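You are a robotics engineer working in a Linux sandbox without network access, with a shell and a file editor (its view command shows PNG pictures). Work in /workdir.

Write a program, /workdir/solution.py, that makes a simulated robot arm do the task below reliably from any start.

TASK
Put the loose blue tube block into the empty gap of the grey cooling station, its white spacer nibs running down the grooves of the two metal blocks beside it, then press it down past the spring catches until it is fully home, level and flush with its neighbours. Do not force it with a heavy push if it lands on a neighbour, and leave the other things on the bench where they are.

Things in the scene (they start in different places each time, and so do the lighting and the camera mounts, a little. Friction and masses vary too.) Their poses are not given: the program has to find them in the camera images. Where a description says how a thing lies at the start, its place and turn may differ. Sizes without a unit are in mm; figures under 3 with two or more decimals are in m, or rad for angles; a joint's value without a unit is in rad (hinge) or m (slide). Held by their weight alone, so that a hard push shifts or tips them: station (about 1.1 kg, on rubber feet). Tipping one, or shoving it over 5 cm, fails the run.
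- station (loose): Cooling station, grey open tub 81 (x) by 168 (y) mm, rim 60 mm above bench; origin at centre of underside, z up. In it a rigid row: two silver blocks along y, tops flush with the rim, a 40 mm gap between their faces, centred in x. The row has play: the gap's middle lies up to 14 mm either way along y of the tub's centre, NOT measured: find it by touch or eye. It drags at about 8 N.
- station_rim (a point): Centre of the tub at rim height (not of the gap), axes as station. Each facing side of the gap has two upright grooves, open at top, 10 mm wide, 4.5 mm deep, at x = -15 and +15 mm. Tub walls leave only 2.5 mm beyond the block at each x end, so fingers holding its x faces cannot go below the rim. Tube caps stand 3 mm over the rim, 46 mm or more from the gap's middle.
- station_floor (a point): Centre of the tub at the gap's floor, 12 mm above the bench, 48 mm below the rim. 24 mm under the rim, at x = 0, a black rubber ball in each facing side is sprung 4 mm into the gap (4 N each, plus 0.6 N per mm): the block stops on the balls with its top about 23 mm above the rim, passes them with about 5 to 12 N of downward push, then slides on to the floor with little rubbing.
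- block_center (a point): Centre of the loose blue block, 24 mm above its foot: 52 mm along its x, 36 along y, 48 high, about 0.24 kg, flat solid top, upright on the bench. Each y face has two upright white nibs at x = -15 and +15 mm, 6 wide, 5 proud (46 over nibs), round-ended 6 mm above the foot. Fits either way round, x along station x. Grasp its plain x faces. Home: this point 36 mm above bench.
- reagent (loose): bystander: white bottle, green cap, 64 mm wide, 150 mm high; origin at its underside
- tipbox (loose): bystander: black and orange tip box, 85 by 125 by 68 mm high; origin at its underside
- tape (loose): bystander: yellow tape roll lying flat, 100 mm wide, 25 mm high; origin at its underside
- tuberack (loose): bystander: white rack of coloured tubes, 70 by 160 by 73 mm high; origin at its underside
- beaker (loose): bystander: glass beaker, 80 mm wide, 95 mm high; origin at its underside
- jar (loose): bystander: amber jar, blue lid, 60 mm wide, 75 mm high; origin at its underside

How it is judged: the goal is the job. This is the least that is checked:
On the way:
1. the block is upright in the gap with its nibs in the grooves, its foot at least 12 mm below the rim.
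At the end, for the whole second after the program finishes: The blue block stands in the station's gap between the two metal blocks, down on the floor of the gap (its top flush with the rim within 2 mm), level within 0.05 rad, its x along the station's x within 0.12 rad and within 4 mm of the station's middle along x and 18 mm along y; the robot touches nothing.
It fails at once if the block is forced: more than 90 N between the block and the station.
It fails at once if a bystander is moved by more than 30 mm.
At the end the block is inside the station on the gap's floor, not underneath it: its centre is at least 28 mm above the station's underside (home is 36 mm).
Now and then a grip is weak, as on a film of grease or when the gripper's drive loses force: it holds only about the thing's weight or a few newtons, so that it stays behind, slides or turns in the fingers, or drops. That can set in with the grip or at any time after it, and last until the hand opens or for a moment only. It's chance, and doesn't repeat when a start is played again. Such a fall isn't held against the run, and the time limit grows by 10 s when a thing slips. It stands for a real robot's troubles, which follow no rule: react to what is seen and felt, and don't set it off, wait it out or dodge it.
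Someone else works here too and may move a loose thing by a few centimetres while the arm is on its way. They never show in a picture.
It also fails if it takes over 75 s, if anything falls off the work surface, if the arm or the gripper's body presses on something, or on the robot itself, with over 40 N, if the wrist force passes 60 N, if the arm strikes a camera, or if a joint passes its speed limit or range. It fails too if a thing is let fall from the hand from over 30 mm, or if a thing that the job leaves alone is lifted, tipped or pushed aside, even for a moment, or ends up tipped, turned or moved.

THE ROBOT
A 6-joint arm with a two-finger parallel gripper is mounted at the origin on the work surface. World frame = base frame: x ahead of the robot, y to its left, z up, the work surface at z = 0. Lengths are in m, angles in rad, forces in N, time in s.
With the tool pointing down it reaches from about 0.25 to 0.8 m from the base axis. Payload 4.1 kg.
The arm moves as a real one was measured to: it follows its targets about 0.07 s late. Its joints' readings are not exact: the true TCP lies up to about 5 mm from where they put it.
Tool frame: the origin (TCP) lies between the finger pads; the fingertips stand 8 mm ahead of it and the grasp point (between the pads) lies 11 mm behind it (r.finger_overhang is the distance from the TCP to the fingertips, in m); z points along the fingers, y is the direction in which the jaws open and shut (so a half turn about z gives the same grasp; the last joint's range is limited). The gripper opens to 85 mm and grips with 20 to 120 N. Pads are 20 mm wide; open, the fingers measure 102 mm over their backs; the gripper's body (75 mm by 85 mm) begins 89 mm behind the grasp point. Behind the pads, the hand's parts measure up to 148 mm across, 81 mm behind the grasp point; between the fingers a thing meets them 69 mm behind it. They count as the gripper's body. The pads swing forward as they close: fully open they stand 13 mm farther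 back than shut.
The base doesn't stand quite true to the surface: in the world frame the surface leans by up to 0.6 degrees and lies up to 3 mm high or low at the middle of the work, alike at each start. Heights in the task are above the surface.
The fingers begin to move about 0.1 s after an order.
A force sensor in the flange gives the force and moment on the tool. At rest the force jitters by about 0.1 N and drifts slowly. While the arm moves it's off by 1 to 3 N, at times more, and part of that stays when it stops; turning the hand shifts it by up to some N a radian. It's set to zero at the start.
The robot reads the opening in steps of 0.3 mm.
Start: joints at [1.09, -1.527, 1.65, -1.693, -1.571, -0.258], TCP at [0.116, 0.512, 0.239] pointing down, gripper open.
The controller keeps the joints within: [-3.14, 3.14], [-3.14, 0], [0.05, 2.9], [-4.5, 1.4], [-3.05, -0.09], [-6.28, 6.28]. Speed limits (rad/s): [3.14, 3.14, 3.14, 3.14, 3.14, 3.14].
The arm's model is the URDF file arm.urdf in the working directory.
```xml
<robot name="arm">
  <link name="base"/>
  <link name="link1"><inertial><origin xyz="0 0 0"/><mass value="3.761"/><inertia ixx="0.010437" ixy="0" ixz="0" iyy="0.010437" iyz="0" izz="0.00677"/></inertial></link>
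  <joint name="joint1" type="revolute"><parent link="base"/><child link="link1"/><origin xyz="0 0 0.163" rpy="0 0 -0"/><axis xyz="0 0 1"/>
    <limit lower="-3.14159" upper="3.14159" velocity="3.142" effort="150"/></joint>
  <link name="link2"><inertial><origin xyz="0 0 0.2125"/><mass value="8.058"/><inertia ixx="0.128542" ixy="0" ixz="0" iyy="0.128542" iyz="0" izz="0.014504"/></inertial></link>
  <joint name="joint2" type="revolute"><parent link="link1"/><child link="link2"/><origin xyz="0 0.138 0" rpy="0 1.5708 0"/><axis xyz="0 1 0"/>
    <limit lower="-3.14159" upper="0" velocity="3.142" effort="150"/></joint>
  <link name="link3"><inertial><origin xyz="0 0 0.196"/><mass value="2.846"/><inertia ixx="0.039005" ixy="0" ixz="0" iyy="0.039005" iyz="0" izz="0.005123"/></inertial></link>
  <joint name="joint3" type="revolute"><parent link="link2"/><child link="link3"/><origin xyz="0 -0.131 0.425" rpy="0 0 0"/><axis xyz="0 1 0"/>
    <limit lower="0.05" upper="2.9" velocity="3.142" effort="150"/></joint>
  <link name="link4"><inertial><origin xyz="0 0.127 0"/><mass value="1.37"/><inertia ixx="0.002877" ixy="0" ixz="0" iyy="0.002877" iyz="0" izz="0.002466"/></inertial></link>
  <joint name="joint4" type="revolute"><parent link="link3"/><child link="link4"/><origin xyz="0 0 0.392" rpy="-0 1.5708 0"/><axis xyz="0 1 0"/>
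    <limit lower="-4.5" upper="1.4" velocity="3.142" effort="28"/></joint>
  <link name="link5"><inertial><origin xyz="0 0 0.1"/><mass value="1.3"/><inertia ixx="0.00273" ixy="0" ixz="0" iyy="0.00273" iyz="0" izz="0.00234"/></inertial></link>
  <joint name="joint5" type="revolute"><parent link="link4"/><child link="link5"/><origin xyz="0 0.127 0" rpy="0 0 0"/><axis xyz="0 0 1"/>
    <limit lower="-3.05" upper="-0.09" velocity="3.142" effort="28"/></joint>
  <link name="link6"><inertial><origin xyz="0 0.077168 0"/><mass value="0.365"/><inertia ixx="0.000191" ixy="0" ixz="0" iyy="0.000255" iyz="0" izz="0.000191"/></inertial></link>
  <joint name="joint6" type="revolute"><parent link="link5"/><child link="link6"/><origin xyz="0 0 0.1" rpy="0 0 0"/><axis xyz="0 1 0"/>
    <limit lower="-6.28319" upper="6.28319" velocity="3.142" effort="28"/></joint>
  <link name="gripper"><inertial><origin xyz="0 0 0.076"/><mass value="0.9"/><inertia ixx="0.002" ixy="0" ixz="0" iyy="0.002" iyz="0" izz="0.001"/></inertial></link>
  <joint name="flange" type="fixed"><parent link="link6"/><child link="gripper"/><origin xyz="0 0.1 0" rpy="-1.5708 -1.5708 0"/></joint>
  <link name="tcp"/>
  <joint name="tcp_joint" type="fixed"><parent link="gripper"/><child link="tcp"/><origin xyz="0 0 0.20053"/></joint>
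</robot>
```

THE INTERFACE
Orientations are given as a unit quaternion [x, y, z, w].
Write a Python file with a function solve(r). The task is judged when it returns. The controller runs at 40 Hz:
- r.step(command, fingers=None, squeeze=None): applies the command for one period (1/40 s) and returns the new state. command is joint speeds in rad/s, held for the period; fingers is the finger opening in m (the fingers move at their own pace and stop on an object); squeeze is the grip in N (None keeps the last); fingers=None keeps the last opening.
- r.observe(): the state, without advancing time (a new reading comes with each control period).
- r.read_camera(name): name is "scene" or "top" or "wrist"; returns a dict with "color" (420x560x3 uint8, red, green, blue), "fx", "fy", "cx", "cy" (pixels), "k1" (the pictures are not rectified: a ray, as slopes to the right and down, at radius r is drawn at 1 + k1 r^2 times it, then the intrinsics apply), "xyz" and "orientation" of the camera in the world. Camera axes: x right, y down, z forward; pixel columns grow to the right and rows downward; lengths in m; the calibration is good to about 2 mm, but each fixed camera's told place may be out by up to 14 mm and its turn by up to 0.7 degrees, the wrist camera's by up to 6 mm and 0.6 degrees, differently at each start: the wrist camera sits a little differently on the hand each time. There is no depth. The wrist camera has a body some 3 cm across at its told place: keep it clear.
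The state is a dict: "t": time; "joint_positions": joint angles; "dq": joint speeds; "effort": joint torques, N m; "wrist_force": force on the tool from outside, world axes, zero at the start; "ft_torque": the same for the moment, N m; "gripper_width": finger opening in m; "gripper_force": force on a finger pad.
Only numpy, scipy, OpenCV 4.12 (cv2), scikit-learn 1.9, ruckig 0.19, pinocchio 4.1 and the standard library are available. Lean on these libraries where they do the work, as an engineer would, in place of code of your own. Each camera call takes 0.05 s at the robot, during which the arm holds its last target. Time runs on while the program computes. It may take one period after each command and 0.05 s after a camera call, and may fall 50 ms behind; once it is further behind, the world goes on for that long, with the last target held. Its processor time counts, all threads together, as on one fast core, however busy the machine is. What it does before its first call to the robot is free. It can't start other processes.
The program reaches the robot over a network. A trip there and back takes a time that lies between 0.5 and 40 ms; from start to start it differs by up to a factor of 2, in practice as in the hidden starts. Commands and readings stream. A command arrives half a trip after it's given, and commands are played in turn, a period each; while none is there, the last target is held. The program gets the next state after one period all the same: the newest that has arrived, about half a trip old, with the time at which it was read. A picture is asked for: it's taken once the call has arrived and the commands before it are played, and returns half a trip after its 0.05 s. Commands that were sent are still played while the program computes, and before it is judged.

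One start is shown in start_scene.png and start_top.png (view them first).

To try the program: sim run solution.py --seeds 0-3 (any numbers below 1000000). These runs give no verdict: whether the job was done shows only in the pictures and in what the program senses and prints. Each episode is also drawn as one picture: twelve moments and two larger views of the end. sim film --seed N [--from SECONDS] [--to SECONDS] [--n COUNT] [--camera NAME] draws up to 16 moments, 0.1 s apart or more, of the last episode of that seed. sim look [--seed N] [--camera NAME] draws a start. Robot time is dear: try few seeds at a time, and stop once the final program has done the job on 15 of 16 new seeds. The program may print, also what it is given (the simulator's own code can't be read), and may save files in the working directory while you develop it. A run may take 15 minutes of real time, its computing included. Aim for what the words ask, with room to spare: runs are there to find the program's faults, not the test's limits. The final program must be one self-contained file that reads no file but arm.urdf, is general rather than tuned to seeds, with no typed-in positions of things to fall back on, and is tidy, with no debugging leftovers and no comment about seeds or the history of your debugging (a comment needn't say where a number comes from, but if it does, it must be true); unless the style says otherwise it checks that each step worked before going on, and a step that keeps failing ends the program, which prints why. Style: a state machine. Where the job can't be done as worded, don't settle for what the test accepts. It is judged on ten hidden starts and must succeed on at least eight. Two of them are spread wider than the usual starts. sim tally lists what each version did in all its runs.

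View /workdir/start_scene.png

View /workdir/start_top.png

```bash
cd /workdir; ls -la; sim --help; sim run --help; sim look --help; sim film --help; nproc; python3 -V
```

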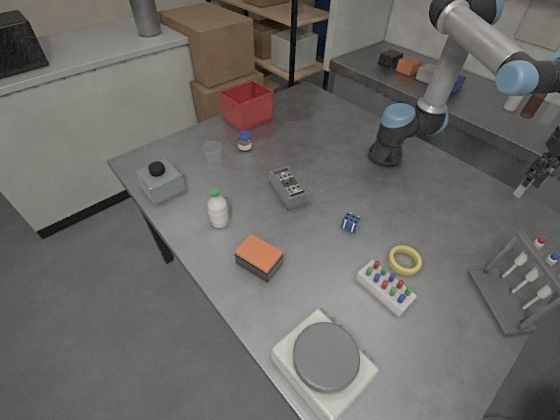

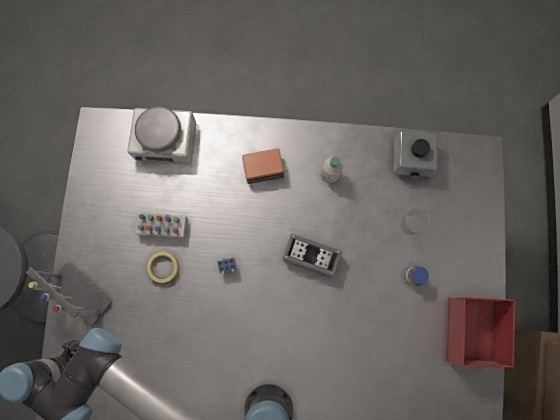

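```text
total 604
drwxr-xr-x  3 agent agent   4096 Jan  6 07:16 .
drwxr-xr-x 23 root  root    4096 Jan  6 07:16 ..
-rw-r--r--  1 agent agent   2854 Jan  1  1970 arm.urdf
drwxr-xr-x  2 agent agent   4096 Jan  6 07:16 pics
-rw-r--r--  1 agent agent 317874 Jan  1  1970 start_scene.png
-rw-r--r--  1 agent agent 279934 Jan  1  1970 start_top.png
usage: sim [-h] {run,look,film,tally} ...

positional arguments:
  {run,look,film,tally}

options:
  -h, --help            show this help message and exit
usage: sim run [-h] [--seeds SEEDS] [--film] program

positional arguments:
  program

options:
  -h, --help     show this help message and exit
  --seeds SEEDS
  --film
usage: sim look [-h] [--seed SEED] [--camera CAMERA]

options:
  -h, --help       show this help message and exit
  --seed SEED
  --camera CAMERA
usage: sim film [-h] [--seed SEED] [--from START] [--to STOP] [--n N]
                [--camera CAMERA]

options:
  -h, --help       show this help message and exit
  --seed SEED
  --from START
  --to STOP
  --n N
  --camera CAMERA
4
Python 3.13.15
```

```bash
cd /workdir; for s in 1 2 3 4 5 6 7 8; do sim look --seed $s --camera top; done; sim look --seed 1 --camera wrist; ls pics; sim tally; python3 -c "import cv2,scipy,pinocchio,ruckig;print('ok')"; python3 -c "import matplotlib"
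```

```text
picture: /workdir/pics/look_1.png
picture: /workdir/pics/look_2.png
picture: /workdir/pics/look_3.png
picture: /workdir/pics/look_4.png
picture: /workdir/pics/look_5.png
picture: /workdir/pics/look_6.png
picture: /workdir/pics/look_7.png
picture: /workdir/pics/look_8.png
picture: /workdir/pics/look_9.png
look_1.png
look_2.png
look_3.png
look_4.png
look_5.png
look_6.png
look_7.png
look_8.png
look_9.png
no runs yet
ok
Traceback (most recent call last):
  File "<string>", line 1, in <module>
    import matplotlib
ModuleNotFoundError: No module named 'matplotlib'
```

```bash
cd /workdir; mkdir -p dev; python3 -c "
import cv2,numpy as np
ims=[cv2.imread(f'pics/look_{i}.png') for i in range(1,10)]
print([i.shape for i in ims])
cv2.imwrite('dev/m.png',np.vstack([np.hstack(ims[i*3:i*3+3]) for i in range(3)]))
"
```

View /workdir/dev/m.png

```text
[(420, 560, 3), (420, 560, 3), (420, 560, 3), (420, 560, 3), (420, 560, 3), (420, 560, 3), (420, 560, 3), (420, 560, 3), (420, 560, 3)]
```

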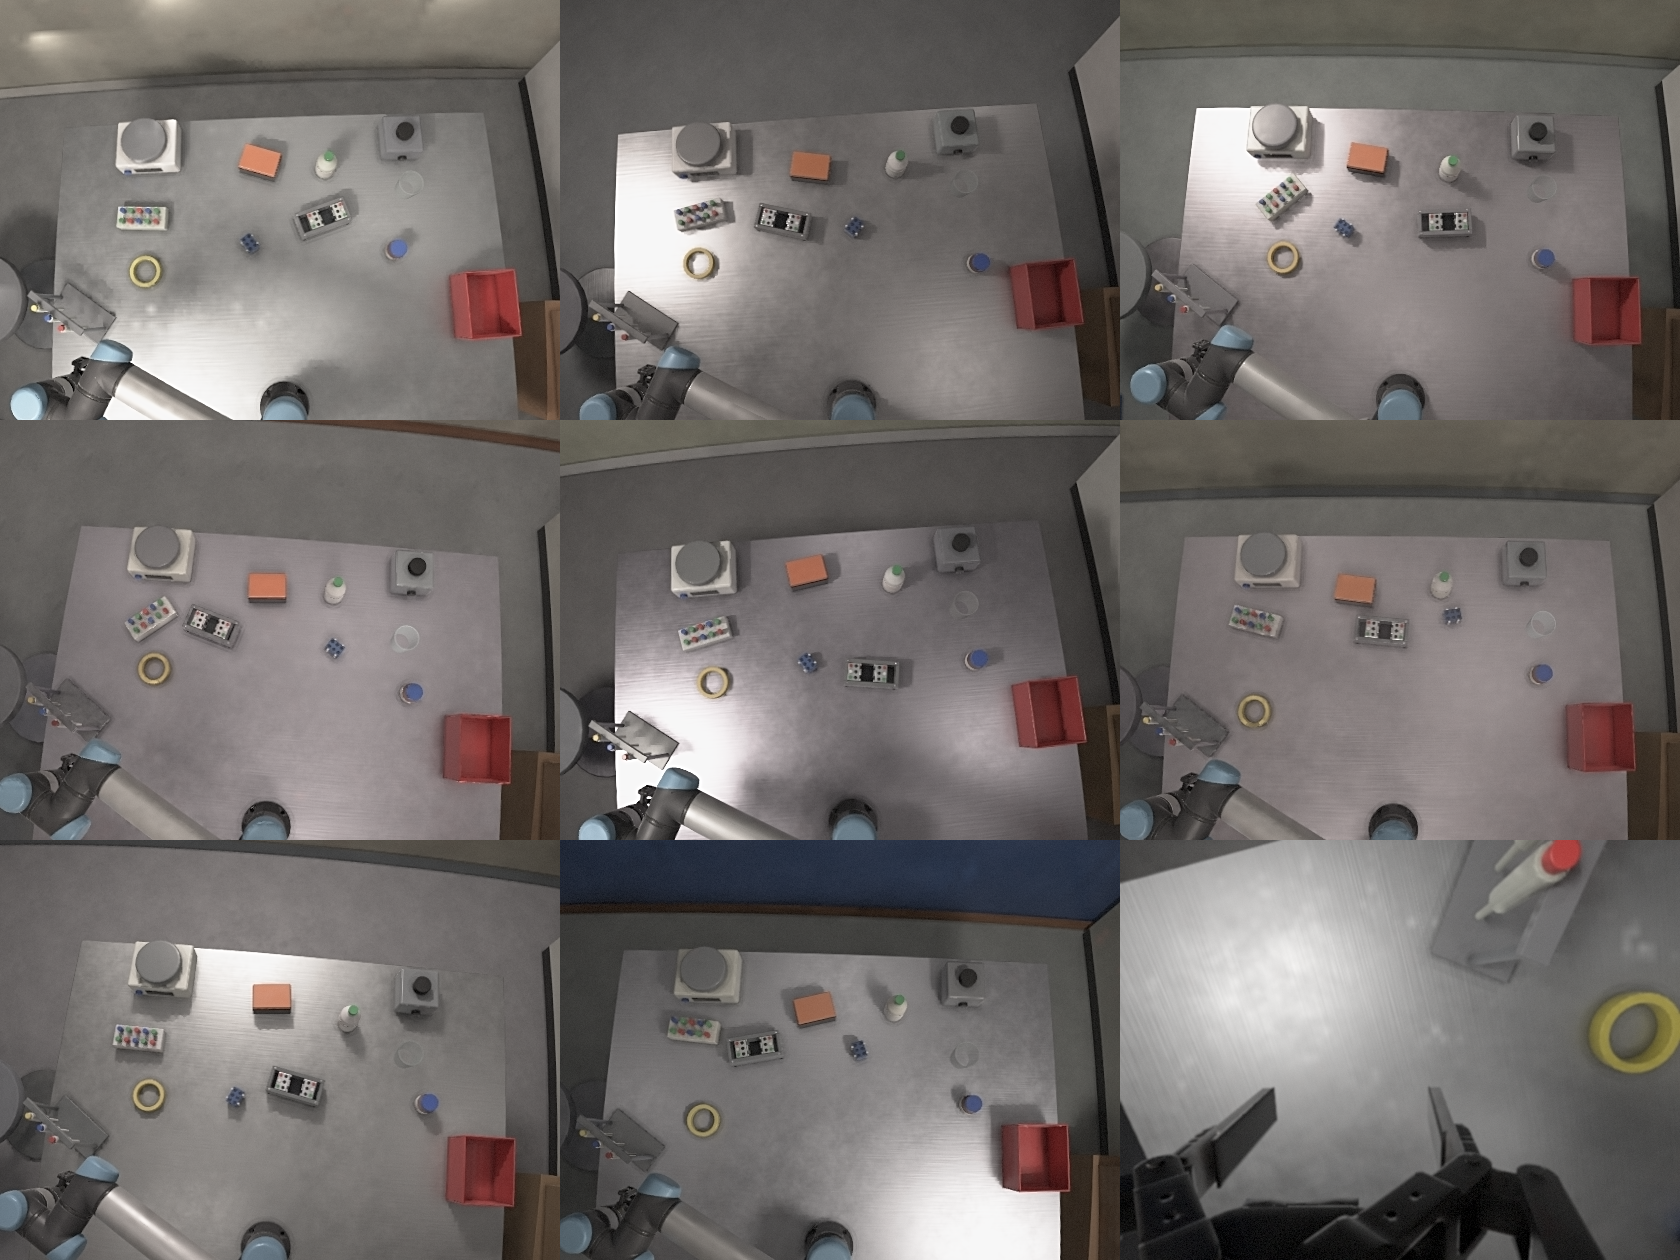

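```bash
cd /workdir; cat > dev/probe0.py <<'E'
import numpy as np, pickle, pinocchio as pin
from scipy.spatial.transform import Rotation as Rot
def solve(r):
    m=pin.buildModelFromUrdf('arm.urdf'); d=m.createData(); f=m.getFrameId('tcp')
    s=r.observe(); print(s, r.finger_overhang, [a for a in dir(r) if not a.startswith('_')])
    pin.framesForwardKinematics(m,d,np.array(s['joint_positions'])); T=d.oMf[f].homogeneous
    np.set_printoptions(precision=4,suppress=True)
    print(T)
    out={}
    for n in ['top','scene','wrist']:
        c=r.read_camera(n); out[n]=c
        print(n,{k:v for k,v in c.items() if k!='color'})
    C=np.eye(4); C[:3,:3]=Rot.from_quat(c['orientation']).as_matrix(); C[:3,3]=c['xyz']
    print(np.linalg.inv(T)@C)
    pickle.dump(out,open('dev/p0.pkl','wb'))
E
sim run dev/probe0.py --seeds 1; ls dev pics
```

```text
seed 1: ran (1.45 s)
  peaks (forces smoothed over 0.04 s; joint_speed as a share of its limit): {'wrist_N': 0.02, 'joint_speed': 0.0}
  printed:
    {'t': 0.0, 'joint_positions': array([ 1.0899  , -1.527096,  1.649604, -1.6932  , -1.5708  , -0.258096]), 'dq': array([-1.18781649e-04,  1.84140768e-04, -5.36578346e-04,  6.21088548e-05,
            6.09813379e-04,  2.74973460e-04]), 'effort': array([-7.23364226e-02, -2.45495532e+01, -2.29527472e+01, -2.53248923e+00,
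            1.78059327e-02,  2.17997964e-02]), 'wrist_force': array([0., 0., 0.]), 'ft_torque': array([0.00611318, 0.00407522, 0.00230351]), 'gripper_force': 0.0, 'gripper_width': 0.08553999999999999} 0.008 ['MotionError', 'finger_overhang', 'observe', 'read_camera', 'step']
    [[ 0.221   0.9753 -0.      0.116 ]
     [ 0.9753 -0.221  -0.0001  0.512 ]
     [-0.0001 -0.     -1.      0.2391]
     [ 0.      0.      0.      1.    ]]
    top {'fx': 469.1783201355077, 'fy': 469.1783201355077, 'cx': 279.9133368569534, 'cy': 207.42032755328543, 'k1': -0.13696647896197162, 'xyz': array([0.29  , 0.0083, 1.5022]), 'orientation': array([-0.6901,  0.7159, -0.0725,  0.0769])}
    scene {'fx': 306.2037260777394, 'fy': 306.2037260777394, 'cx': 279.7203158337613, 'cy': 209.41853736395228, 'k1': -0.041848829474906445, 'xyz': array([1.0718, 0.477 , 0.785 ]), 'orientation': array([ 0.3545,  0.8644, -0.3288, -0.1382])}
    wrist {'fx': 327.8264208528096, 'fy': 327.8264208528096, 'cx': 279.6695710786753, 'cy': 211.76719478501505, 'k1': 0.00889392824640078, 'xyz': array([0.1528, 0.5729, 0.4202]), 'orientation': array([ 0.9873, -0.1101, -0.013 ,  0.1138])}
    [[ 0.0005 -0.9738 -0.2275  0.0675]
     [ 1.      0.0006 -0.0005  0.0224]
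     [ 0.0006 -0.2275  0.9738 -0.181 ]
     [ 0.      0.      0.      1.    ]]
1 run
dev:
m.png
p0.pkl
probe0.py

pics:
look_1.png
look_2.png
look_3.png
look_4.png
look_5.png
look_6.png
look_7.png
look_8.png
look_9.png
```

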